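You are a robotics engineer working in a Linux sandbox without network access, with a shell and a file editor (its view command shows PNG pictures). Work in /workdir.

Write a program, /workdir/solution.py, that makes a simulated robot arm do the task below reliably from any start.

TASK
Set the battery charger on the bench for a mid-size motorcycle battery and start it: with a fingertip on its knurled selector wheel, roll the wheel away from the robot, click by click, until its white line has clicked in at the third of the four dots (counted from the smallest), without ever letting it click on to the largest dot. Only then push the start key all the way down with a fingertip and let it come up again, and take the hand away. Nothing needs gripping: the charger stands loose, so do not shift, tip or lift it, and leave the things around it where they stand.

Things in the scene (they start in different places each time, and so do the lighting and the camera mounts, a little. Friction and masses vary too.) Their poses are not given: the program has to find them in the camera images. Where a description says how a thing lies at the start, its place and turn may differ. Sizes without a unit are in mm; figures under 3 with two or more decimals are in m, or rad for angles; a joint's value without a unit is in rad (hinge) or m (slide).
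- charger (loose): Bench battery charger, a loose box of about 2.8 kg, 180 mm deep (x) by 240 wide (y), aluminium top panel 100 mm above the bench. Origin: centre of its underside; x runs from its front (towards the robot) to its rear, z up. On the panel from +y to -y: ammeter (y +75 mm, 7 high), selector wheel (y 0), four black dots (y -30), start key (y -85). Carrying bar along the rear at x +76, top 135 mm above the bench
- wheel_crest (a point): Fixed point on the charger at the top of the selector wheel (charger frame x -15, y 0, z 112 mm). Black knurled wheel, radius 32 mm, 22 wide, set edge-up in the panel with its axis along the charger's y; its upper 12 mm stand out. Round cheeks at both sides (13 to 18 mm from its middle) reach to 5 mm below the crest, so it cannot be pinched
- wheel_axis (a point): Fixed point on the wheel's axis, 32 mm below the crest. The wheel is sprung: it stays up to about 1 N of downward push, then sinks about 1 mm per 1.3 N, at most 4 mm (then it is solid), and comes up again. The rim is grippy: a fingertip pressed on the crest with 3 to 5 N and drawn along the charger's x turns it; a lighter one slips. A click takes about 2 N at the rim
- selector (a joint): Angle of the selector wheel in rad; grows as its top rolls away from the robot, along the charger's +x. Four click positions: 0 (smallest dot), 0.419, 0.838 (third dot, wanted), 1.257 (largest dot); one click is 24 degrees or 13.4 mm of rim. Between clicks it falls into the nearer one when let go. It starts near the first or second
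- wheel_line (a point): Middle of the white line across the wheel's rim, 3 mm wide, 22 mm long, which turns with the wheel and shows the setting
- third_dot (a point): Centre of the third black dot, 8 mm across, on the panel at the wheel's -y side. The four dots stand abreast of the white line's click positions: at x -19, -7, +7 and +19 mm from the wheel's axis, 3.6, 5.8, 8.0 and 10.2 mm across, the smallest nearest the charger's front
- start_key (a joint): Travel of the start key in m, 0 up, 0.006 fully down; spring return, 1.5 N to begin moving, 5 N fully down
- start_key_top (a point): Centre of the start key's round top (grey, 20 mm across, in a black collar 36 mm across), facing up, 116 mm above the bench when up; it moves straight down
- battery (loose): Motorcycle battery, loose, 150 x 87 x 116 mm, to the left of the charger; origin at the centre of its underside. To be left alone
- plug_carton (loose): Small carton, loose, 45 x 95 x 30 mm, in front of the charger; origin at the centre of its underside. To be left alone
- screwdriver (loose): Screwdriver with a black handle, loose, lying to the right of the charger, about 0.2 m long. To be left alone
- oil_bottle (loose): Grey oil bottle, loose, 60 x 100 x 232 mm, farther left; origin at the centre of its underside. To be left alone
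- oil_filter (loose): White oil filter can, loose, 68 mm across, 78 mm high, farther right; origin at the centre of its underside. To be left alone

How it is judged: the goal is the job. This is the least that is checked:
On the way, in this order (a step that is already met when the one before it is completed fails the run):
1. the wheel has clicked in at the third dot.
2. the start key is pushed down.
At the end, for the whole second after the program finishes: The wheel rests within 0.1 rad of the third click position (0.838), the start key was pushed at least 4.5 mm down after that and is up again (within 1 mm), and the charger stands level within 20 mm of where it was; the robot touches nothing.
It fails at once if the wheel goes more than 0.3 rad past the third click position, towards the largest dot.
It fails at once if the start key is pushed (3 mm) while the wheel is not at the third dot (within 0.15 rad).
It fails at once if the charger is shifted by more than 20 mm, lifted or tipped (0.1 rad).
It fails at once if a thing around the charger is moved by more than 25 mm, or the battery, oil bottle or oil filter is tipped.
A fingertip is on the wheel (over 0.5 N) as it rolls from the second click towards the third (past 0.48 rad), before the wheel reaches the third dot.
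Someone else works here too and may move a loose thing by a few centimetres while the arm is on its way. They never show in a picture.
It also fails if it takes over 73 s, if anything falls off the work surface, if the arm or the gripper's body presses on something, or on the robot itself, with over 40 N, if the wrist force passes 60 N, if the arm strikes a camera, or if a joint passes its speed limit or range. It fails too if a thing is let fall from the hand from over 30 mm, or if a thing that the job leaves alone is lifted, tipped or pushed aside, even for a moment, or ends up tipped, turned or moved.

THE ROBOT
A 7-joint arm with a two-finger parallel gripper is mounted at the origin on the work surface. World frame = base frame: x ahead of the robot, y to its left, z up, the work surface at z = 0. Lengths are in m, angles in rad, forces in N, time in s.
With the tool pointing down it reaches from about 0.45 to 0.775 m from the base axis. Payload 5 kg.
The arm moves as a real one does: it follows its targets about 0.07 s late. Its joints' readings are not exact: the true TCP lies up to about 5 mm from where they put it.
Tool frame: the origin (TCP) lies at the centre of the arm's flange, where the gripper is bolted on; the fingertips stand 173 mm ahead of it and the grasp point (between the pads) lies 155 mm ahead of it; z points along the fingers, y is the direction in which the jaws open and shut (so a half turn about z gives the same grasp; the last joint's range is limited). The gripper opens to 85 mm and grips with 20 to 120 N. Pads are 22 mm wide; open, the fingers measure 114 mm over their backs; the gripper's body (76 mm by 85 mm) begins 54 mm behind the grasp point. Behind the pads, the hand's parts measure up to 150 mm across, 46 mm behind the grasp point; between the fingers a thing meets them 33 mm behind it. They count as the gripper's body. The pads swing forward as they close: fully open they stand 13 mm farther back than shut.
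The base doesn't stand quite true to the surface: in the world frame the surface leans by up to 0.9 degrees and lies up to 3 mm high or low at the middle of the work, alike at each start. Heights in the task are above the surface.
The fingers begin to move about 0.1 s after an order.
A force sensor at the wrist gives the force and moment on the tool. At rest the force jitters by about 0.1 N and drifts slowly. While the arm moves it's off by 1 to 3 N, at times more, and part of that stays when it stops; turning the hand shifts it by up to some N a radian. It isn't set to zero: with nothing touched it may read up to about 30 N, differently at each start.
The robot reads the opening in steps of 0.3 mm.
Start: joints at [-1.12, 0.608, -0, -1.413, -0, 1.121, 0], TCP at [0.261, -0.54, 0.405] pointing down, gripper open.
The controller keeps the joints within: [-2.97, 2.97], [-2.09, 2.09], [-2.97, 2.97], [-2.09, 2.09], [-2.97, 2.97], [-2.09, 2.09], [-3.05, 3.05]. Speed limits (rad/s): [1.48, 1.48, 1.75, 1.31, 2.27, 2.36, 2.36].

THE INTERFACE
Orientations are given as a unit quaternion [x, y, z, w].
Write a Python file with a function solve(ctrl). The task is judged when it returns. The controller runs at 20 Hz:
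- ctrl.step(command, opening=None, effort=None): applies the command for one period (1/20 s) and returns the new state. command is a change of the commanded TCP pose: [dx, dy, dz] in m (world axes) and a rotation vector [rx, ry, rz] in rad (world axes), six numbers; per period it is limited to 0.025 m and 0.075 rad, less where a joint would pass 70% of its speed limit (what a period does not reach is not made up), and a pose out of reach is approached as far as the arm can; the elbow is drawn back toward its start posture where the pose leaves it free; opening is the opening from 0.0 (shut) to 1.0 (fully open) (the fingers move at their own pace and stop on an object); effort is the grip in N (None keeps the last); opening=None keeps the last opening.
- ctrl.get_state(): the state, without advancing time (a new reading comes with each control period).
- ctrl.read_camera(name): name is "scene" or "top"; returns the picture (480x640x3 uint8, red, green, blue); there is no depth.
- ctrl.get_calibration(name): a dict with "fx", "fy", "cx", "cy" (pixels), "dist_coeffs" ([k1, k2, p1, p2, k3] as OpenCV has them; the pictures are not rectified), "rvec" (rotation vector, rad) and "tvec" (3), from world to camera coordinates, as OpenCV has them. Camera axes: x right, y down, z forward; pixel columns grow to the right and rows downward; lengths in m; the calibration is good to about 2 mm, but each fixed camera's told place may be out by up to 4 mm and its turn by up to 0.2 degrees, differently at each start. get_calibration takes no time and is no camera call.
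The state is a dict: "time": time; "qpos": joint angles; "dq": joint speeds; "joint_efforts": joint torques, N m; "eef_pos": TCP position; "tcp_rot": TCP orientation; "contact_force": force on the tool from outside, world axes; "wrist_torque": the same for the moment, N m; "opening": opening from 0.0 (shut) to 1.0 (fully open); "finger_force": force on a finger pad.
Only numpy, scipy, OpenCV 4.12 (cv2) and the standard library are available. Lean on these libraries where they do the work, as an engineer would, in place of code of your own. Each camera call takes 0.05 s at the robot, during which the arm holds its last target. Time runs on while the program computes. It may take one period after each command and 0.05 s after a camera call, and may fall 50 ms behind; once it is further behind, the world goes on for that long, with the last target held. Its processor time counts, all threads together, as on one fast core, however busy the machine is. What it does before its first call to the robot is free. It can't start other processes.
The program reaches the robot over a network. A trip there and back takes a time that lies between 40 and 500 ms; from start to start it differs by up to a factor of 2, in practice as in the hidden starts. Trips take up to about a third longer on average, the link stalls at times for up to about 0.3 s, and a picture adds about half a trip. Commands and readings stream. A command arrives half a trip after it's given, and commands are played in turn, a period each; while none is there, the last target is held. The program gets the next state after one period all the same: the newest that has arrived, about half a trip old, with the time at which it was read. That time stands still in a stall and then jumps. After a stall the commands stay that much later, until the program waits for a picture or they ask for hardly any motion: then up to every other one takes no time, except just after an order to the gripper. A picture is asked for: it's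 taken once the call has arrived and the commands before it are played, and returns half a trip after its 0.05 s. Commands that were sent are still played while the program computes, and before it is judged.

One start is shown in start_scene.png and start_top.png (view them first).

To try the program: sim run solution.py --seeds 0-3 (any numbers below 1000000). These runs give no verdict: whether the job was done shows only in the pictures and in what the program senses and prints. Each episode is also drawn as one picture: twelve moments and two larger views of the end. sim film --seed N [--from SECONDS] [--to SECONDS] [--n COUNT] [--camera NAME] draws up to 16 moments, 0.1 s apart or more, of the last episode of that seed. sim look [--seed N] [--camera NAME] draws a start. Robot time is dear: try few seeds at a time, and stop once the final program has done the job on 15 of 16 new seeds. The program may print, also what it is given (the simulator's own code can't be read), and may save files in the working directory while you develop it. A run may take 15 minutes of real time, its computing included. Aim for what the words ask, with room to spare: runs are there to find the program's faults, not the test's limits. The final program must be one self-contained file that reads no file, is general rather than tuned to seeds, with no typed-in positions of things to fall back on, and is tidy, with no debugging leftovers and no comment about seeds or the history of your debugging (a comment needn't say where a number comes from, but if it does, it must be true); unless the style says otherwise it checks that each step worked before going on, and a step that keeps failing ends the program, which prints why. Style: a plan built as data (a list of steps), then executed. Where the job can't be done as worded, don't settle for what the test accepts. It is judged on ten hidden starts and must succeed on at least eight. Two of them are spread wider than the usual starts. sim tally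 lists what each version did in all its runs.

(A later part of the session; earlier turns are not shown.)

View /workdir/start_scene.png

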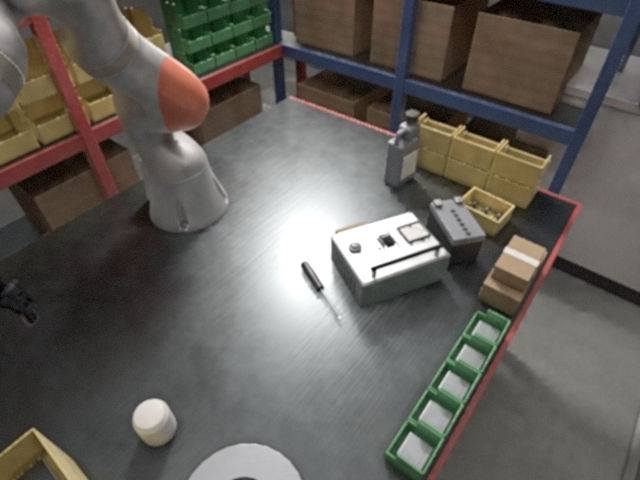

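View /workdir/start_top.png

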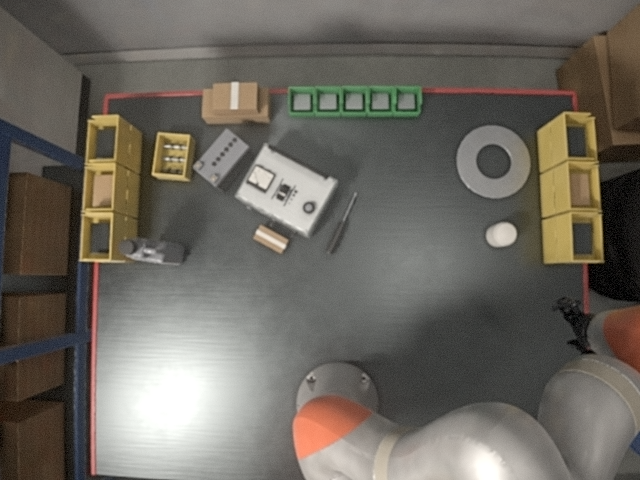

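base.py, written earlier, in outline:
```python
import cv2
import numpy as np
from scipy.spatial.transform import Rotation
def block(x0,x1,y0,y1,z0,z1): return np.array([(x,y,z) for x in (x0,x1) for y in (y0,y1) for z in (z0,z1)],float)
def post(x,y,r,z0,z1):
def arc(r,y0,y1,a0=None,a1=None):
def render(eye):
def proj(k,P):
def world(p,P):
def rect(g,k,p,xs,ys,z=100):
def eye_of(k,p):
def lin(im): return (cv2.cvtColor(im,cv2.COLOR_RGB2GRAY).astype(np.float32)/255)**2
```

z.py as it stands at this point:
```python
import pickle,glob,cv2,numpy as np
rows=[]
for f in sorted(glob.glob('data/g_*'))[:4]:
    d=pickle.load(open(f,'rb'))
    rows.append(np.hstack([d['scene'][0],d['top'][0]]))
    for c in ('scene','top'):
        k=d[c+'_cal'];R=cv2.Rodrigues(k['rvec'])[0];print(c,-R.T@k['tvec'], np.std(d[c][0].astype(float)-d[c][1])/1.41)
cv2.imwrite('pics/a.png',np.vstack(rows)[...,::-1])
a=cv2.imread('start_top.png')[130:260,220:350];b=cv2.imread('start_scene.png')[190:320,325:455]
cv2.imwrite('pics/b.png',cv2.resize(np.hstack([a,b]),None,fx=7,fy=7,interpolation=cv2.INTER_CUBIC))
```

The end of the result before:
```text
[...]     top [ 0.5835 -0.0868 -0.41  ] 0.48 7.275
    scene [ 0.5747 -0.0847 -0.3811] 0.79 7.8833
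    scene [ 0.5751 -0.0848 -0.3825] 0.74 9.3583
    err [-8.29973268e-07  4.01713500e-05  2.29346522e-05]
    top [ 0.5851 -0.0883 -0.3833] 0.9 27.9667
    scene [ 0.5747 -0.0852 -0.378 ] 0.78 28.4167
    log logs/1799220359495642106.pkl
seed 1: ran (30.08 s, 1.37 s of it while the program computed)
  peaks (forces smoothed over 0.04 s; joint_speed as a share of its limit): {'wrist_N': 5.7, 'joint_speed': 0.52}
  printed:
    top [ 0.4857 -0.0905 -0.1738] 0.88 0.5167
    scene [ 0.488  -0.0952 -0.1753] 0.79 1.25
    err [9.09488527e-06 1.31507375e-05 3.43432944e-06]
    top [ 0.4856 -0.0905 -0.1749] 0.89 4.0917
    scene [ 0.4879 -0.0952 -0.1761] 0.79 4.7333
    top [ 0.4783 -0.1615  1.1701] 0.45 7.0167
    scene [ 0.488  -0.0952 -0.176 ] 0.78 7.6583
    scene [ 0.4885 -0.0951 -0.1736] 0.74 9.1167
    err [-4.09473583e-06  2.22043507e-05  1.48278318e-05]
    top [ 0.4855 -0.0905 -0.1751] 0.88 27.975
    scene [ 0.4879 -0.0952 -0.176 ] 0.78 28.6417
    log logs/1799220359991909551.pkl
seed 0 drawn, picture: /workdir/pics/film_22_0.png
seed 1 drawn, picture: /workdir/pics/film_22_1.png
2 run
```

```bash
cd /workdir; python -c "import matplotlib" ; cat > pl.py <<'E'
import pickle,sys,numpy as np,cv2
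from scipy.spatial.transform import Rotation
def plot(series,w=1500,h=260):
    im=np.full((h,w,3),255,np.uint8);x=series[0][0];
    lo=min(s[1].min() for s in series);hi=max(s[1].max() for s in series)+1e-9
    st=10**np.floor(np.log10((hi-lo)/2.5))
    if (hi-lo)/st>12: st*=2
    for v in np.arange(np.ceil(lo/st)*st,hi,st):
        y=int(h-12-(v-lo)/(hi-lo)*(h-24));cv2.line(im,(0,y),(w,y),(225,)*3);cv2.putText(im,'%.3g'%v,(0,y),0,.4,(0,0,0))
    for v in np.arange(np.ceil(x.min()),x.max()):
        u=int(40+(v-x.min())/np.ptp(x)*(w-40));cv2.line(im,(u,0),(u,h),(225,)*3);cv2.putText(im,'%d'%v,(u,h-1),0,.4,(0,0,0))
    for (a,b),c in zip(series,[(0,0,255),(0,160,0),(255,0,0),(0,0,0)]):
        cv2.polylines(im,[np.c_[40+(a-x.min())/np.ptp(x)*(w-40),h-12-(b-lo)/(hi-lo)*(h-24)].astype(np.int32)],False,c,1,cv2.LINE_AA)
    return im
def load(f):
    log,pics=pickle.load(open(f,'rb'));g=lambda k:np.array([l[1][k] for l in log])
    return log,pics,g
if __name__=='__main__':
  o=[];t0,t1=map(float,sys.argv[1:3])
  for f in sys.argv[3:]:
    log,pics,g=load(f);t=g('time');m=(t>t0)&(t<t1)
    R=Rotation.from_quat(g('tcp_rot')[m][len(t[m])//2]).as_matrix()@np.diag([1,-1,-1])
    P=(g('eef_pos')[m]-[0,0,.173])@R*1000;F=g('contact_force')[m]@R;M=g('wrist_torque')[m]@R;t=t[m]
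    P[:,:2]-=np.median(P[:,:2],0);P[:,2]-=112
    o+=[plot([(t,np.clip(P[:,i],-20,20)) for i in range(3)]),plot([(t,F[:,i]-F[0,i]) for i in range(3)]),plot([(t,M[:,i]-M[0,i]) for i in range(3)],h=180)]
  cv2.imwrite('pics/a.png',np.vstack(o))
E
python pl.py 9 26 logs/*.pkl
cat > pp.py <<'E'
from pl import *
from base import *
o=[]
for f in sys.argv[1:]:
    log,pics,g=load(f);p,_=find(pics[0][1],pics[0][2]);row=[]
    for n,im,k,s,tag in pics[4:]:
        u=proj(k,world(p,np.array([0,0,125.]))).astype(int)
        c=cv2.resize(im[u[1]-60:u[1]+50,u[0]-55:u[0]+55],None,fx=4,fy=4,interpolation=cv2.INTER_CUBIC)
        tip=s['eef_pos']+Rotation.from_quat(s['tcp_rot']).apply([0,0,.173]);q=(proj(k,tip)-u+[55.5,60.5])*4
        cv2.circle(c,tuple(int(v) for v in q),2,(255,0,0),-1)
        row.append(c)
    o+=[np.hstack(row[:4]),np.hstack(row[4:8])]
cv2.imwrite('pics/b.png',np.vstack(o)[...,::-1])
E
python pp.py logs/*.pkl
```

View /workdir/pics/a.png

View /workdir/pics/b.png

View /workdir/pics/film_22_0.png

```text
Traceback (most recent call last):
  File "<string>", line 1, in <module>
    import matplotlib
ModuleNotFoundError: No module named 'matplotlib'
```

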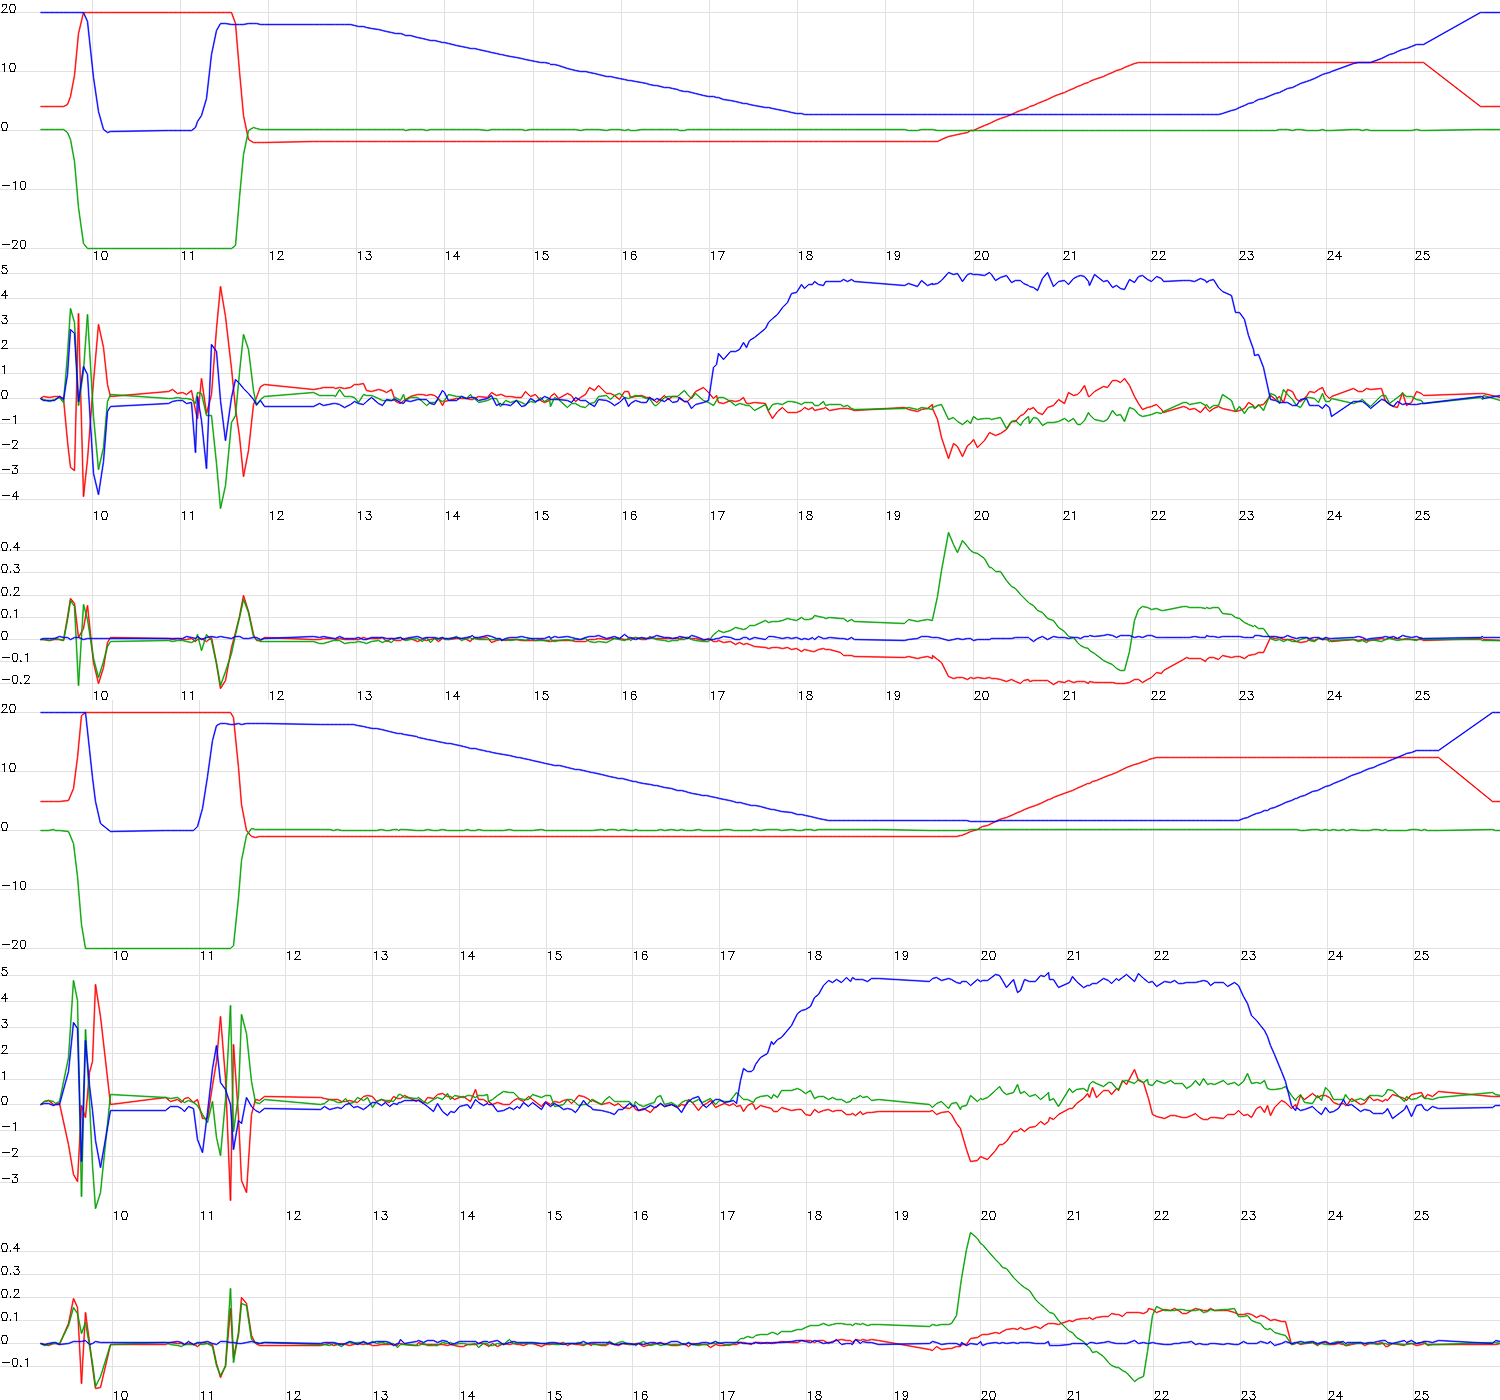

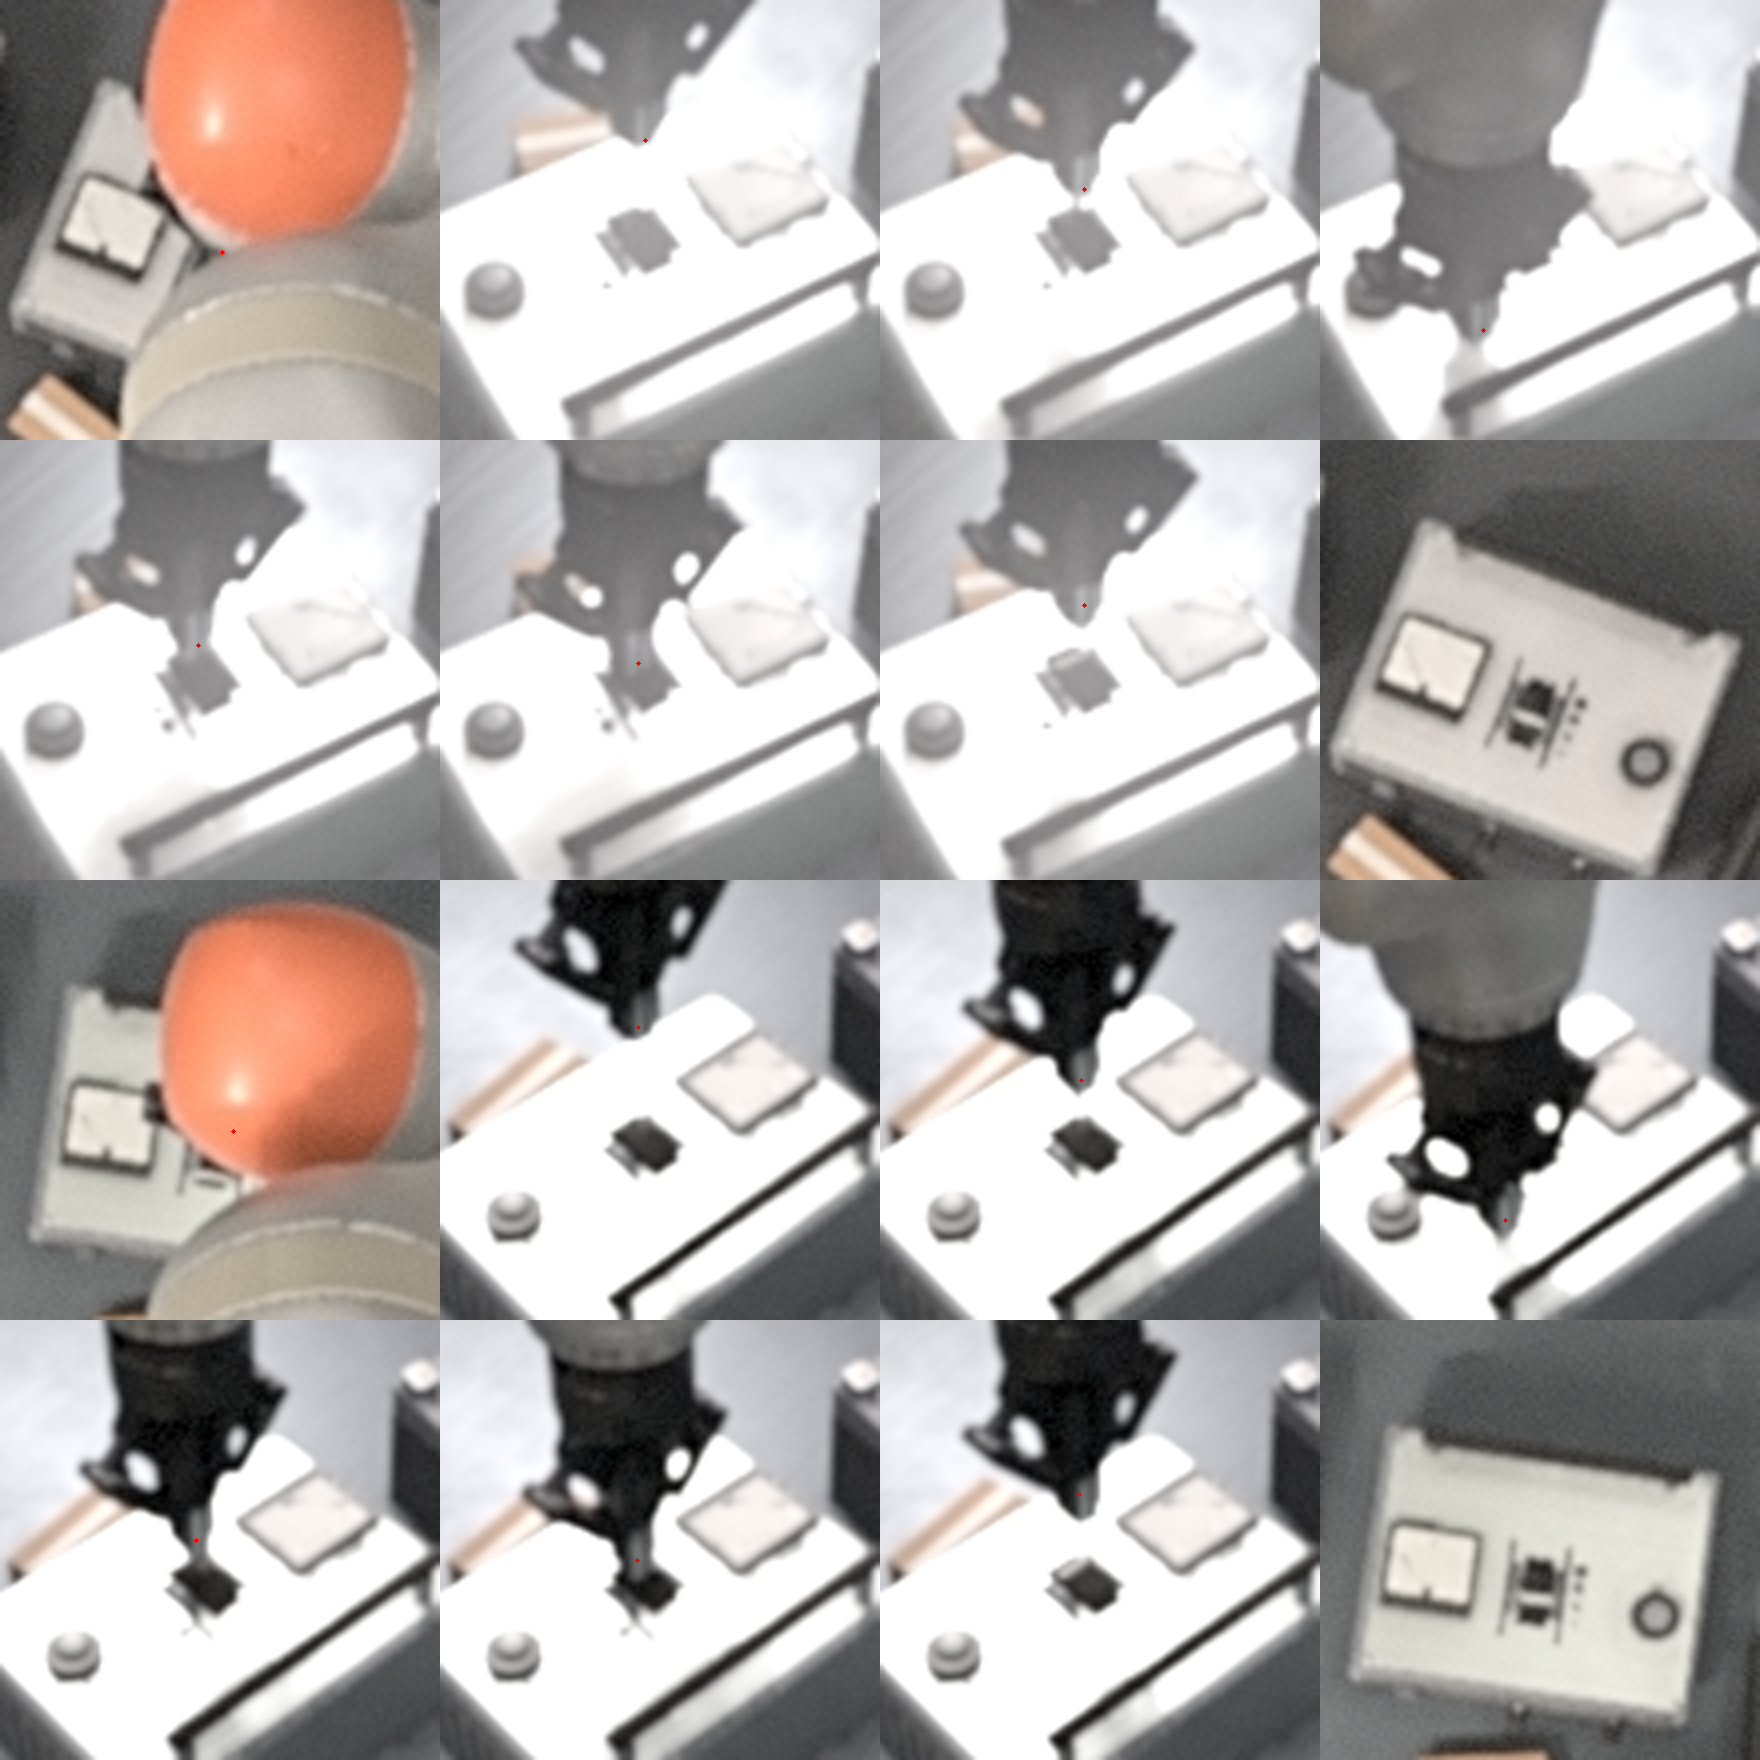

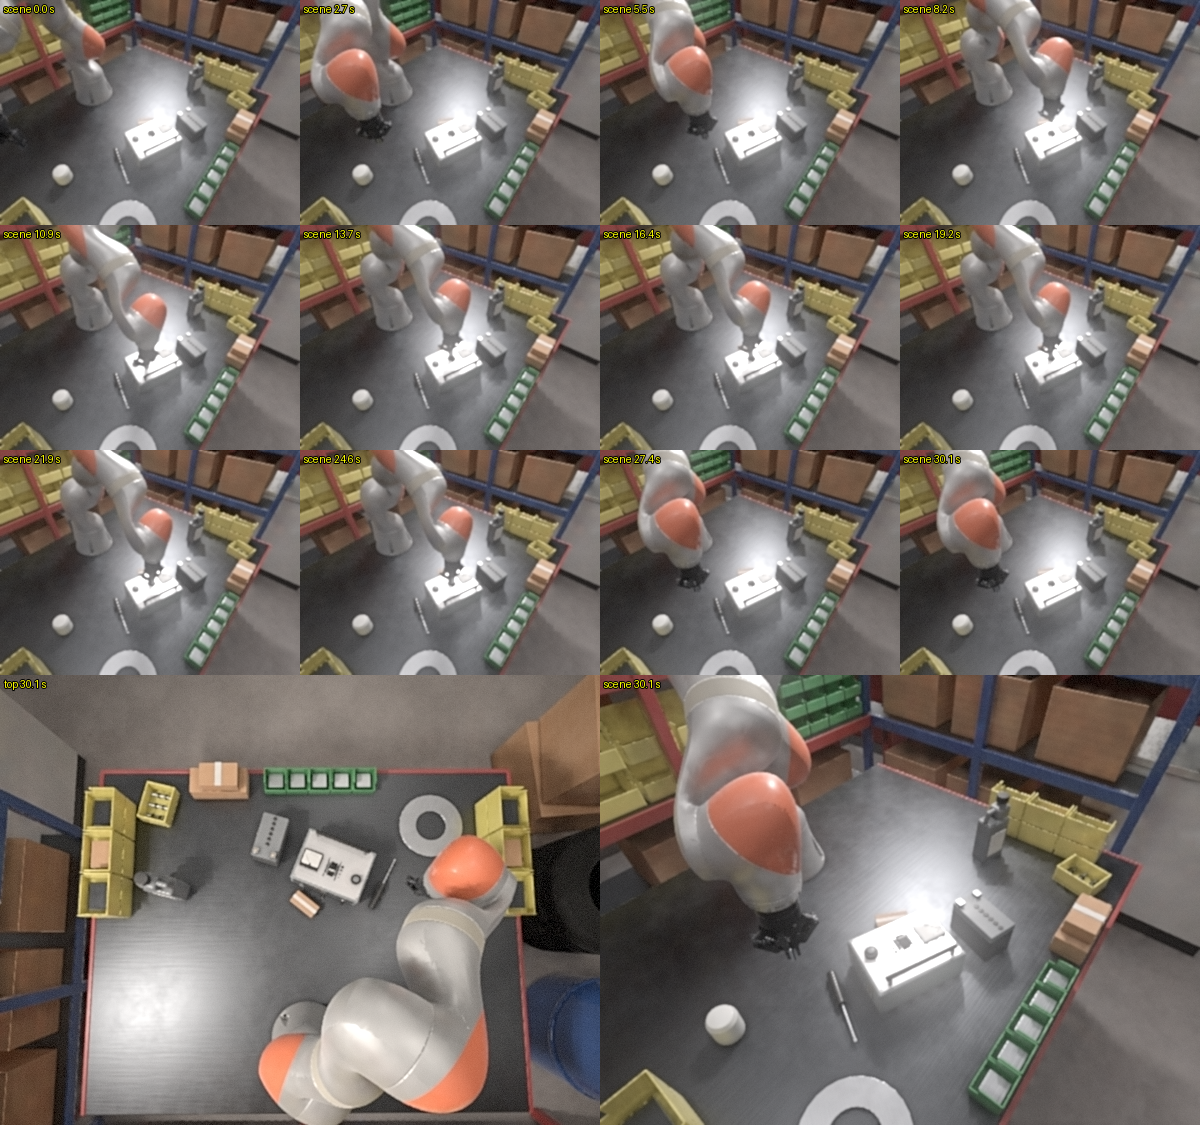

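```bash
cd /workdir; cat > solution.py <<'E'
"""Roll the charger's selector wheel to the third dot, then push its start key.

The shut fingers serve as the fingertip. The cameras give the charger's place
and the wheel's setting; heights are found by touch. The wheel is rolled one
click per stroke and read again after each. The job is laid out in PLAN.

Lengths are in mm throughout, angles in rad, forces in N.
"""
from collections import namedtuple

import cv2
import numpy as np
from scipy.spatial.transform import Rotation

MM = 1e-3
PERIOD = 0.05
UP = np.array([0.0, 0.0, 1.0])

# The charger, in its own frame.
PANEL_Z = 100
WHEEL_AXIS = np.array([-15.0, 0.0, 80.0])
WHEEL_RADIUS = 32
CREST = WHEEL_AXIS + WHEEL_RADIUS * UP
CLICK = 0.419
LINE_ANGLES = (np.arange(4) - 1.5) * CLICK  # the white line from upright, dot by dot
STROKE = CLICK * WHEEL_RADIUS
KEY_TOP = np.array([-20.0, -85.0, 116.0])
KEY_TRAVEL = 6
WANTED_DOT = 3

Spring = namedtuple("Spring", "preload rate")  # N, N/mm
WHEEL_SPRING = Spring(1.0, 1.3)
KEY_SPRING = Spring(1.5, 3.5 / KEY_TRAVEL)
KEY_STOP = Spring(5.0, 6.0)  # the fully pushed key, taken as a stiff spring

# The arm.
FINGER_LENGTH = 173
TRAVEL_SPEED = 250  # mm/s, mean
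NEAR_SPEED = 100
TOUCH_SPEED = 6
TURN_SPEED = 0.6  # rad/s, mean
SAFE_Z = 175  # fingertip height that clears the carrying bar
LOOKOUT_SWING, LOOKOUT_RADIUS, LOOKOUT_Z = 0.6, 520, 230  # out of the cameras' way
BLIND_GAP, KNOWN_GAP = 16, 5  # hover height before and after the first touch
TOUCH_FORCE = 0.9
ROLL_FORCE = 4.1
KEY_SPRING_FORCE = 4.5
KEY_STOP_FORCE = 7.5
FORCE_LIMIT = 20
MAX_LEAD = 2.4  # how far the target may run ahead of the delayed readings

# The pictures.
REACH_CENTRE, REACH_SPAN = (600.0, 0.0), 480  # the part of the bench that is searched
MODEL_X, MODEL_Y = np.arange(-60.0, 35.0), np.arange(-112.0, 113.0)
MIN_MATCH = 0.6
MIN_LINE_CONTRAST = 0.06
MAX_SHIFT = 4

TRIES = 4


class Failure(Exception):
    """A check did not hold."""


def require(condition, complaint):
    if not condition:
        raise Failure(complaint)


class Pose(namedtuple("Pose", "x y yaw")):
    """Where the charger stands on the bench."""

    def matrix(self):
        return Rotation.from_euler("z", self.yaw).as_matrix()

    def to_world(self, points):
        return np.asarray(points) @ self.matrix().T + [self.x, self.y, 0]

    def to_local(self, points):
        return (np.asarray(points) - [self.x, self.y, 0]) @ self.matrix()

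    def moved(self, dx, dy, turn=0.0):
        return Pose(*self.to_world([dx, dy, 0])[:2], self.yaw + turn)


# ---------------------------------------------------------------- seeing

class View:
    """A grey picture with its calibration."""

    def __init__(self, ctrl, name):
        self.grey = cv2.cvtColor(ctrl.read_camera(name), cv2.COLOR_RGB2GRAY).astype(np.float32) / 255
        cal = ctrl.get_calibration(name)
        self.matrix = np.array([[cal["fx"], 0, cal["cx"]], [0, cal["fy"], cal["cy"]], [0, 0, 1]])
        self.distortion = np.asarray(cal["dist_coeffs"], float)
        self.rvec = np.asarray(cal["rvec"], float)
        self.tvec = np.asarray(cal["tvec"], float) / MM
        self.rotation = cv2.Rodrigues(self.rvec)[0]
        self.eye = -self.rotation.T @ self.tvec

    def sample(self, points):
        """Brightness at a grid of world points."""
        pixels, _ = cv2.projectPoints(points.reshape(-1, 3), self.rvec, self.tvec, self.matrix, self.distortion)
        pixels = pixels.reshape(*points.shape[:2], 2).astype(np.float32)
        return cv2.remap(self.grey, pixels, None, cv2.INTER_CUBIC)

    def flatten(self, pose, xs, ys):
        """The panel's plane from above, on evenly spaced rows xs and columns ys of the pose's frame."""
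        corner = self.rotation @ pose.to_world([xs[0], ys[0], PANEL_Z]) + self.tvec
        axes = self.rotation @ pose.matrix()
        pixel_to_ray = np.column_stack([axes[:, 1] * (ys[1] - ys[0]), axes[:, 0] * (xs[1] - xs[0]), corner])
        maps = cv2.initUndistortRectifyMap(self.matrix, self.distortion, np.linalg.inv(pixel_to_ray), np.eye(3),
                                           (len(ys), len(xs)), cv2.CV_32FC1)
        return cv2.remap(self.grey, *maps, cv2.INTER_CUBIC)


def block(xs, ys, zs):
    return np.array([(x, y, z) for x in xs for y in ys for z in zs], float)


def post(x, y, radius, zs):
    around = np.linspace(0, 2 * np.pi, 24, endpoint=False)
    return np.array([(x + radius * np.cos(a), y + radius * np.sin(a), z) for a in around for z in zs])


def rim(radius, angles, ys):
    """Grid of points on a cylinder about the wheel's axis."""
    return WHEEL_AXIS + np.array([[(radius * np.sin(a), y, radius * np.cos(a)) for y in ys] for a in angles])


def cap(radius, ys):
    """The part of such a cylinder that stands above the panel."""
    half = np.arccos((PANEL_Z - WHEEL_AXIS[2]) / radius)
    return rim(radius, np.linspace(-half, half, 13), ys).reshape(-1, 3)


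# Convex parts on the panel with their brightness (panel: 200), in drawing order.
PANEL_PARTS = [
    *[(block((-49, 19), (y - 0.8, y + 0.8), [PANEL_Z]), 20) for y in (-20, 20)],  # slits beside the cheeks
    *[(post(WHEEL_AXIS[0] + x, -30, across / 2, [PANEL_Z]), 20)
      for x, across in ((-19, 3.6), (-7, 5.8), (7, 8.0), (19, 10.2))],  # dots
    (block((-38, 18), (42, 108), (PANEL_Z, 107)), 20),  # ammeter's frame
    (block((-34, 14), (46, 104), [107]), 240),  # ammeter's face
    (cap(27, (13, 18)), 100),  # left cheek
    (cap(WHEEL_RADIUS, (-11, 11)), 20),  # wheel
    (cap(27, (-18, -13)), 100),  # right cheek
    (post(*KEY_TOP[:2], 18, (PANEL_Z, 108)), 20),  # key's collar
    (post(*KEY_TOP[:2], 10, (108, KEY_TOP[2])), 70),  # key's side
    (post(*KEY_TOP[:2], 10, [KEY_TOP[2]]), 130),  # key's top
]


def draw_panel(view, pose):
    """What view.flatten(pose, MODEL_X, MODEL_Y) shows, in linear light, if the charger is at the pose."""
    fine, bits = 4, 4
    eye = pose.to_local(view.eye)
    canvas = np.full((len(MODEL_X) * fine, len(MODEL_Y) * fine), 200, np.uint8)
    for points, shade in PANEL_PARTS:
        on_panel = eye[:2] + (points[:, :2] - eye[:2]) * (eye[2] - PANEL_Z) / (eye[2] - points[:, 2:])
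        pixels = (on_panel - [MODEL_X[0], MODEL_Y[0]] + 0.5) * fine - 0.5
        outline = cv2.convexHull(np.round(pixels[:, ::-1] * 2 ** bits).astype(np.int32))
        cv2.fillConvexPoly(canvas, outline, shade, cv2.LINE_8, bits)
    model = cv2.resize(canvas, (len(MODEL_Y), len(MODEL_X)), interpolation=cv2.INTER_AREA)
    return cv2.GaussianBlur(model.astype(np.float32), (0, 0), 2.6)


def best_match(picture, patch):
    """Correlation, row and column of the patch's best place in the picture."""
    _, score, _, (column, row) = cv2.minMaxLoc(cv2.matchTemplate(picture, patch, cv2.TM_CCOEFF_NORMED))
    return score, row, column


def find_charger(view, guesses, span):
    """Search the square of +-span round each guessed pose and refine the best; returns pose and match."""
    coarse = 4
    grid = np.arange(-span, span, coarse, dtype=float)
    candidates = []
    for guess in guesses:
        model = draw_panel(view, guess)[::coarse, ::coarse]
        score, row, column = best_match(view.flatten(guess, grid, grid) ** 2, model)
        candidates.append((score, guess.moved(grid[row] - MODEL_X[0], grid[column] - MODEL_Y[0])))
    _, pose = max(candidates)
    origin = -np.array([MODEL_Y[0], MODEL_X[0]])
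    for _ in range(2):
        try:
            match, warp = cv2.findTransformECC(
                draw_panel(view, pose), view.flatten(pose, MODEL_X, MODEL_Y) ** 2, np.eye(2, 3, dtype=np.float32),
                cv2.MOTION_EUCLIDEAN, (cv2.TERM_CRITERIA_COUNT | cv2.TERM_CRITERIA_EPS, 30, 1e-4), None, 1)
        except cv2.error:
            return pose, 0.0
        dy, dx = warp @ [*origin, 1] - origin
        pose = pose.moved(dx, dy, -np.arctan2(warp[1, 0], warp[0, 0]))
    return pose, match


def line_contrasts(view, pose):
    """For each dot, by how much the rim abreast of it outshines the rim just before and behind."""
    angles = (LINE_ANGLES[:, None] + [-0.15, 0, 0.15]).ravel()
    points = pose.to_world(rim(WHEEL_RADIUS, angles, np.linspace(-6, 6, 7)))
    before, middle, behind = view.sample(points).mean(axis=1).reshape(-1, 3).T
    return middle - (before + behind) / 2


def corner_shift(earlier, later, pose):
    """How far the charger's rear right corner, which the hand does not hide, moved between two views."""
    step, margin = 2, 60
    xs, ys = np.arange(30, 110, step), np.arange(-135, -55, step)
    wide_xs, wide_ys = (np.arange(v[0] - margin, v[-1] + margin + 1, step) for v in (xs, ys))
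    _, row, column = best_match(later.flatten(pose, wide_xs, wide_ys), earlier.flatten(pose, xs, ys))
    return np.hypot(wide_xs[row] - xs[0], wide_ys[column] - ys[0])


# ---------------------------------------------------------------- moving

class Arm:
    """Moves the fingertip with the tool pointing down; target and yaw are what has been commanded."""

    def __init__(self, ctrl):
        self.ctrl = ctrl
        self.state = ctrl.get_state()
        self.zero = 0.0
        self.trace = []  # (height, upward force) of each reading since the last tare
        self.adopt_reading()

    @property
    def tip(self):
        return np.asarray(self.state["eef_pos"]) / MM - FINGER_LENGTH * UP

    def adopt_reading(self):
        x_axis = Rotation.from_quat(self.state["tcp_rot"]).apply([1, 0, 0])
        self.target, self.yaw = self.tip, np.arctan2(x_axis[1], x_axis[0])

    def step(self, shift=(0, 0, 0), turn=0.0, opening=None):
        self.state = self.ctrl.step(np.r_[np.multiply(shift, MM), 0, 0, turn], opening=opening)
        self.target, self.yaw = self.target + shift, self.yaw + turn
        self.trace.append((self.tip[2], self.state["contact_force"][2] - self.zero))

    def wait(self, periods):
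        for _ in range(periods):
            self.step()

    def glide(self, goal, speed, yaw=None, eased=True):
        """Send a move without waiting for it. It curves round the base, and so stays within reach."""
        turn = 0.0 if yaw is None else yaw - self.yaw
        start, end = (np.array([np.hypot(x, y), np.arctan2(y, x), z]) for x, y, z in (self.target, goal))
        length = np.linalg.norm((end - start) * [1, max(start[0], end[0]), 1])
        duration = max(length / speed, abs(turn) / TURN_SPEED, 0.4)
        progress = np.linspace(0, 1, int(np.ceil(duration / PERIOD)) + 1)
        if eased:
            progress = progress ** 2 * (3 - 2 * progress)
        for done, part in zip(progress[1:], np.diff(progress)):
            radius, bearing, z = start + done * (end - start)
            self.step([radius * np.cos(bearing), radius * np.sin(bearing), z] - self.target, part * turn)

    def arrive(self):
        """Wait until the readings have caught up with the commands."""
        for _ in range(40):
            self.step()
            if np.linalg.norm(self.tip - self.target) < 0.5:
                return
        miss = np.linalg.norm(self.tip - self.target)
        self.adopt_reading()
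        raise Failure(f"the arm stopped {miss:.1f} mm short of its goal")

    def tare(self):
        self.zero = 0.0
        self.wait(6)
        self.zero = self.recent(6)[1]
        self.trace = []

    def recent(self, count=3):
        """Median height and force of the latest readings."""
        return np.median(self.trace[-count:], axis=0)

    def press(self, wanted, spring, floor):
        """Lower the fingertip on to a spring until it pushes back with the wanted force.

        The depth still to go is counted from the height at which the force was
        read, so the link's delay slows the approach but adds no overshoot.
        """
        self.wait(3)
        for _ in range(int(12 / PERIOD)):
            height, force = self.recent()
            require(force < FORCE_LIMIT, f"the fingertip met something hard ({force:.0f} N)")
            if force > wanted - 0.3:
                return
            require(height > floor, "the fingertip did not meet what it was sent to")
            to_go = min((wanted - max(force, spring.preload)) / spring.rate, MAX_LEAD)
            self.step(-UP * np.clip(self.target[2] - (height - to_go), 0, TOUCH_SPEED * PERIOD))
        raise Failure(f"the push did not build up to {wanted} N")

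    def touch_height(self):
        """The height at which the present contact began."""
        free = [height for height, force in self.trace if force < TOUCH_FORCE]
        require(free, "the fingertip was touching from the outset")
        return free[-1]


# ---------------------------------------------------------------- the job

class Job:
    """What is known so far, and the actions that the plan is made of."""

    def __init__(self, ctrl):
        self.ctrl = ctrl
        self.arm = Arm(ctrl)
        self.pose = None
        self.dot = None  # the dot, from 1, at which the line was seen; None once it may have moved
        self.reference = None  # the scene camera's view that goes with the pose
        self.height_error = None  # felt less nominal height of the charger
        self.floor = None  # the lowest the fingertip may go at the present spot
        self.started = False
        self.arm.step(opening=0.0)

    def survey(self):
        """Find the charger and read its wheel."""
        self.dot = None
        scene, top = View(self.ctrl, "scene"), View(self.ctrl, "top")
        guesses = [Pose(*REACH_CENTRE, yaw) for yaw in np.radians(np.arange(-90, 91, 6))]
        from_top, match = find_charger(top, guesses, REACH_SPAN)
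        require(match > MIN_MATCH, "the charger was not found")
        from_scene, match = find_charger(scene, [from_top], 136)
        agree = match > MIN_MATCH and np.hypot(from_scene.x - from_top.x, from_scene.y - from_top.y) < 18
        self.pose = Pose(*np.average([from_top, from_scene], axis=0, weights=[3, 2])) if agree else from_top
        self.reference = scene

        contrasts = line_contrasts(top, from_top)
        runner_up, best = np.sort(contrasts)[-2:]
        require(best > max(MIN_LINE_CONTRAST, 2 * runner_up), "the white line could not be made out")
        self.dot = int(np.argmax(contrasts)) + 1
        require(self.dot <= WANTED_DOT, "the wheel stands at the largest dot")

    def hover(self, point):
        """Bring the fingertip just above a point of the charger, the pads' long side along its x."""
        known = self.height_error is not None
        gap = KNOWN_GAP if known else BLIND_GAP
        spot = self.pose.to_world(point) + (self.height_error if known else 0) * UP
        self.floor = spot[2] - (KEY_TRAVEL + 4)
        self.arm.glide([*spot[:2], SAFE_Z], TRAVEL_SPEED, self.pose.yaw)
        self.arm.arrive()
        require(self.arm.state["opening"] < 0.05, "the fingers did not shut")
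        self.check_unmoved()
        self.arm.glide(spot + gap * UP, NEAR_SPEED)
        self.arm.arrive()
        self.check_unmoved()
        self.arm.tare()

    def check_unmoved(self):
        shift = corner_shift(self.reference, View(self.ctrl, "scene"), self.pose)
        require(shift <= MAX_SHIFT, f"the charger has been moved by about {shift:.0f} mm")

    def press_wheel(self):
        self.height_error = None
        self.arm.press(ROLL_FORCE, WHEEL_SPRING, self.floor)
        self.arm.wait(8)
        height, force = self.arm.recent(5)
        crest = self.arm.touch_height()
        require(3 < force < 5.5 and 1 < crest - height < 4,
                f"that is not how the wheel gives ({force:.1f} N at {crest - height:.1f} mm)")
        self.height_error = crest - CREST[2]

    def roll_one_click(self):
        self.dot = None
        self.arm.glide(self.arm.target + self.pose.matrix() @ [STROKE, 0, 0], TOUCH_SPEED, eased=False)
        self.arm.arrive()
        self.arm.glide(self.arm.target + KNOWN_GAP * UP, 2 * TOUCH_SPEED)

    def push_key(self):
        require(self.dot == WANTED_DOT, "the wheel is not at the third dot")
        self.arm.press(KEY_SPRING_FORCE, KEY_SPRING, self.floor)
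        self.arm.press(KEY_STOP_FORCE, KEY_STOP, self.floor)
        travel = self.arm.touch_height() - self.arm.recent()[0]
        require(travel > KEY_TRAVEL - 1, f"the key went down only {travel:.1f} mm")

    def release_key(self):
        """Rise slowly, and feel that the key follows the fingertip all the way up."""
        top = self.arm.touch_height()
        self.arm.glide([*self.arm.target[:2], top + 2], TOUCH_SPEED, eased=False)
        self.arm.arrive()
        parted = next((height for height, force in reversed(self.arm.trace) if force > TOUCH_FORCE))
        require(top - parted < 1.5, f"the key stayed {top - parted:.1f} mm down")
        self.started = True

    def withdraw(self):
        """Lift the hand and swing it aside, where it hides the charger from neither camera."""
        if self.arm.target[2] < SAFE_Z - 1:
            self.arm.glide([*self.arm.target[:2], SAFE_Z], NEAR_SPEED)
        if self.pose is not None:
            bearing = np.arctan2(self.pose.y, self.pose.x) - LOOKOUT_SWING
            self.arm.glide([LOOKOUT_RADIUS * np.cos(bearing), LOOKOUT_RADIUS * np.sin(bearing), LOOKOUT_Z],
                           TRAVEL_SPEED)
        self.arm.arrive()


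# A step's actions, each a method of Job with its arguments, are run until its goal is met.
Step = namedtuple("Step", "name actions goal")

LOOK_AGAIN = [(Job.withdraw,), (Job.survey,)]
ONE_CLICK = [(Job.hover, CREST - [STROKE / 2, 0, 0]), (Job.press_wheel,), (Job.roll_one_click,), *LOOK_AGAIN]

PLAN = [
    Step("find the charger and read its wheel", [(Job.survey,)], lambda job: job.dot is not None),
    Step("bring the wheel to the second dot", ONE_CLICK, lambda job: job.dot >= 2),
    Step("bring the wheel to the third dot", ONE_CLICK, lambda job: job.dot == WANTED_DOT),
    Step("push the start key and let it up", [(Job.hover, KEY_TOP), (Job.push_key,), (Job.release_key,)],
         lambda job: job.started),
    Step("take the hand away and check the wheel", LOOK_AGAIN,
         lambda job: job.arm.tip[2] > SAFE_Z and job.dot == WANTED_DOT),
]


def perform(job, actions):
    for action, *arguments in actions:
        action(job, *arguments)


def carry_out(job, step):
    """Try a step, with a fresh look at the charger after each mishap; returns whether it worked."""
    recovery = []
    for _ in range(TRIES):
        try:
            perform(job, recovery)
            if not step.goal(job):
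                perform(job, step.actions)
            if step.goal(job):
                return True
            print(f"{step.name}: the line stands at dot {job.dot}")
            recovery = []
        except Failure as failure:
            print(f"{step.name}: {failure}")
            recovery = LOOK_AGAIN
    return False


def solve(ctrl):
    cv2.setNumThreads(1)
    job = Job(ctrl)
    for step in PLAN:
        if not carry_out(job, step):
            print(f"Giving up: could not {step.name} in {TRIES} tries.")
            job.arm.glide(job.arm.target + max(SAFE_Z - job.arm.target[2], 0) * UP, NEAR_SPEED)
            return
    print("The charger is set to the third dot and started.")
E
cat > tv.py <<'E'
import glob,pickle,time
from solution import *
cv2.setNumThreads(1)
class C:
    def __init__(s,im,k):s.im=im;s.k=k
    def read_camera(s,n):return s.im
    def get_calibration(s,n):return s.k
V=lambda im,k:View(C(im,k),'')
if __name__=='__main__':
  gs=[Pose(*REACH_CENTRE, yaw) for yaw in np.radians(np.arange(-90, 91, 6))]
  for f in sorted(glob.glob('data/g_*')):
    d=pickle.load(open(f,'rb'));t=time.time()
    T=V(d['top'][0],d['top_cal']);S=V(d['scene'][0],d['scene_cal'])
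    p,m=find_charger(T,gs,REACH_SPAN);q,n=find_charger(S,[p],136)
    print(np.round(p,2),round(m,2),round(n,2),(np.subtract(p,q)*[1,1,1000]).round(1),line_contrasts(T,p).round(2),line_contrasts(S,q).round(2),round(time.time()-t,2))
  for f in sorted(glob.glob('logs/*'))[:2]:
    log,pics=pickle.load(open(f,'rb'));T=V(*pics[0][1:3]);p,_=find_charger(T,gs,REACH_SPAN);S=V(*pics[1][1:3])
    print([corner_shift(S,V(*x[1:3]),p) for x in pics if x[0]=='scene'],line_contrasts(V(*pics[-2][1:3]),p))
    z=log[0][1]['eef_pos'][2]+np.cumsum([l[0][2] for l in log]);print([round((l[1]['eef_pos'][2]-a)*1000,2) for l,a in zip(log,z) if l[2]=='hold'][::3])
E
python tv.py
```

```text
[7.0617e+02 5.1510e+01 1.9000e-01] 0.86 0.84 [ 9.9 -4.9 -0.2] [ 0.3  -0.01 -0.02 -0.04] [ 0.1   0.    0.01 -0.05] 0.09
[ 4.8712e+02 -1.0230e+01  3.5000e-01] 0.88 0.82 [ 1.  -1.5  2.5] [ 0.18  0.01  0.01 -0.09] [ 0.12 -0.02  0.   -0.02] 0.08
[ 5.8505e+02 -8.8170e+01 -3.8000e-01] 0.89 0.8 [10.3 -3.4 -3.2] [ 0.29  0.03  0.01 -0.09] [ 0.07 -0.02 -0.   -0.04] 0.08
[ 4.8563e+02 -9.0480e+01 -1.7000e-01] 0.88 0.79 [-2.3  4.7  1.2] [ 0.27  0.02 -0.01 -0.11] [ 0.05 -0.1  -0.02 -0.23] 0.09
[ 5.6000e+02 -2.0915e+02 -3.9000e-01] 0.87 0.83 [ 1.  -0.5 -6.2] [-0.06  0.32  0.03 -0.06] [-0.02  0.21  0.01 -0.12] 0.09
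[485.75  30.85   0.  ] 0.86 0.9 [ 0.5 -4.  11.7] [ 0.18  0.01  0.02 -0.13] [ 0.04 -0.03  0.   -0.02] 0.12
[517.85  53.89   0.87] 0.9 0.89 [-0.7 -4.  -0.4] [-0.07  0.31  0.02 -0.12] [-0.02  0.28  0.02 -0.06] 0.1
[ 5.8671e+02 -6.6290e+01 -3.0000e-01] 0.93 0.9 [ 2.2 -5.3 -2.6] [-0.14  0.31  0.03 -0.08] [-0.04  0.16 -0.01 -0.01] 0.09
[ 5.7892e+02  1.7895e+02 -1.0000e-02] 0.83 0.88 [-4.2  1.6  3.3] [ 0.19  0.02  0.01 -0.11] [ 0.05 -0.04  0.   -0.03] 0.09
[6.4336e+02 2.9820e+01 7.0000e-02] 0.9 0.78 [-0.8 -7.2 -7. ] [-0.09  0.27  0.01 -0.07] [-0.06  0.15  0.   -0.08] 0.09
[ 5.1643e+02  1.0335e+02 -3.0000e-02] 0.9 0.85 [-0.1  1.4 -1.8] [ 0.18  0.01  0.   -0.1 ] [ 0.05 -0.04 -0.01 -0.06] 0.09
[5.4255e+02 8.1500e+00 2.0000e-02] 0.85 0.71 [ 9.8 -3.2 16.4] [-0.07  0.35  0.01 -0.07] [ 0.07  0.2   0.01 -0.32] 0.09
[5.9791e+02 1.2500e+01 1.8000e-01] 0.9 0.85 [ 7.2 -1.2 -1. ] [-0.07  0.3   0.02 -0.06] [-0.05  0.29  0.   -0.1 ] 0.09
[6.5214e+02 3.1280e+01 1.2000e-01] 0.8 0.76 [ 1.5 -1.   1.2] [-0.14  0.3  -0.   -0.07] [-0.05  0.29  0.02 -0.03] 0.09
[ 4.8603e+02  1.4350e+01 -1.9000e-01] 0.87 0.84 [-3.2  3.9 -5.4] [-0.12  0.32  0.02 -0.09] [-0.04  0.15 -0.01 -0.07] 0.09
[483.49 -41.86  -0.69] 0.83 0.81 [-0.6  2.  -5. ] [ 0.09 -0.02  0.01 -0.08] [ 0.02 -0.04 -0.01 -0.01] 0.1
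[ 446.68 -140.97   -0.65] 0.85 0.89 [ -4.6  -6.  -10.2] [ 0.25  0.01 -0.01 -0.11] [ 0.03 -0.04 -0.01 -0.04] 0.09
[4.960e+02 4.704e+01 3.500e-01] 0.87 0.85 [-4.2  0.6  0.6] [ 0.27  0.    0.   -0.15] [ 0.12  0.   -0.   -0.09] 0.1
[ 4.6622e+02 -9.3560e+01 -2.5000e-01] 0.89 0.82 [-4.3  3.6 -4.4] [-0.07  0.33  0.02 -0.1 ] [ 0.03  0.13 -0.03 -0.15] 0.1
[ 6.2409e+02  8.9720e+01 -3.4000e-01] 0.91 0.93 [ 6.8 -0.3  2.9] [ 0.18  0.02  0.   -0.1 ] [ 0.04 -0.02  0.   -0.04] 0.09
[np.float64(0.0), np.float64(0.0), np.float64(0.0), np.float64(0.0), np.float64(0.0), np.float64(0.0), np.float64(0.0), np.float64(0.0), np.float64(0.0)] [-0.05591074  0.32593986  0.01094505 -0.07446691]
[np.float64(1.13), np.float64(0.64), np.float64(0.27), np.float64(0.14), np.float64(0.15), np.float64(0.15), np.float64(0.15), np.float64(0.18), np.float64(0.19), np.float64(0.17), np.float64(0.15), np.float64(0.15), np.float64(0.15), np.float64(0.16)]
[np.float64(0.0), np.float64(0.0), np.float64(0.0), np.float64(0.0), np.float64(0.0), np.float64(0.0), np.float64(0.0), np.float64(0.0), np.float64(0.0)] [-0.12088677  0.3363799   0.03443065 -0.09056321]
[np.float64(1.24), np.float64(0.8), np.float64(0.34), np.float64(0.09), np.float64(0.1), np.float64(0.1), np.float64(0.1), np.float64(0.14), np.float64(0.14), np.float64(0.14), np.float64(0.1), np.float64(0.1), np.float64(0.11), np.float64(0.11)]
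```

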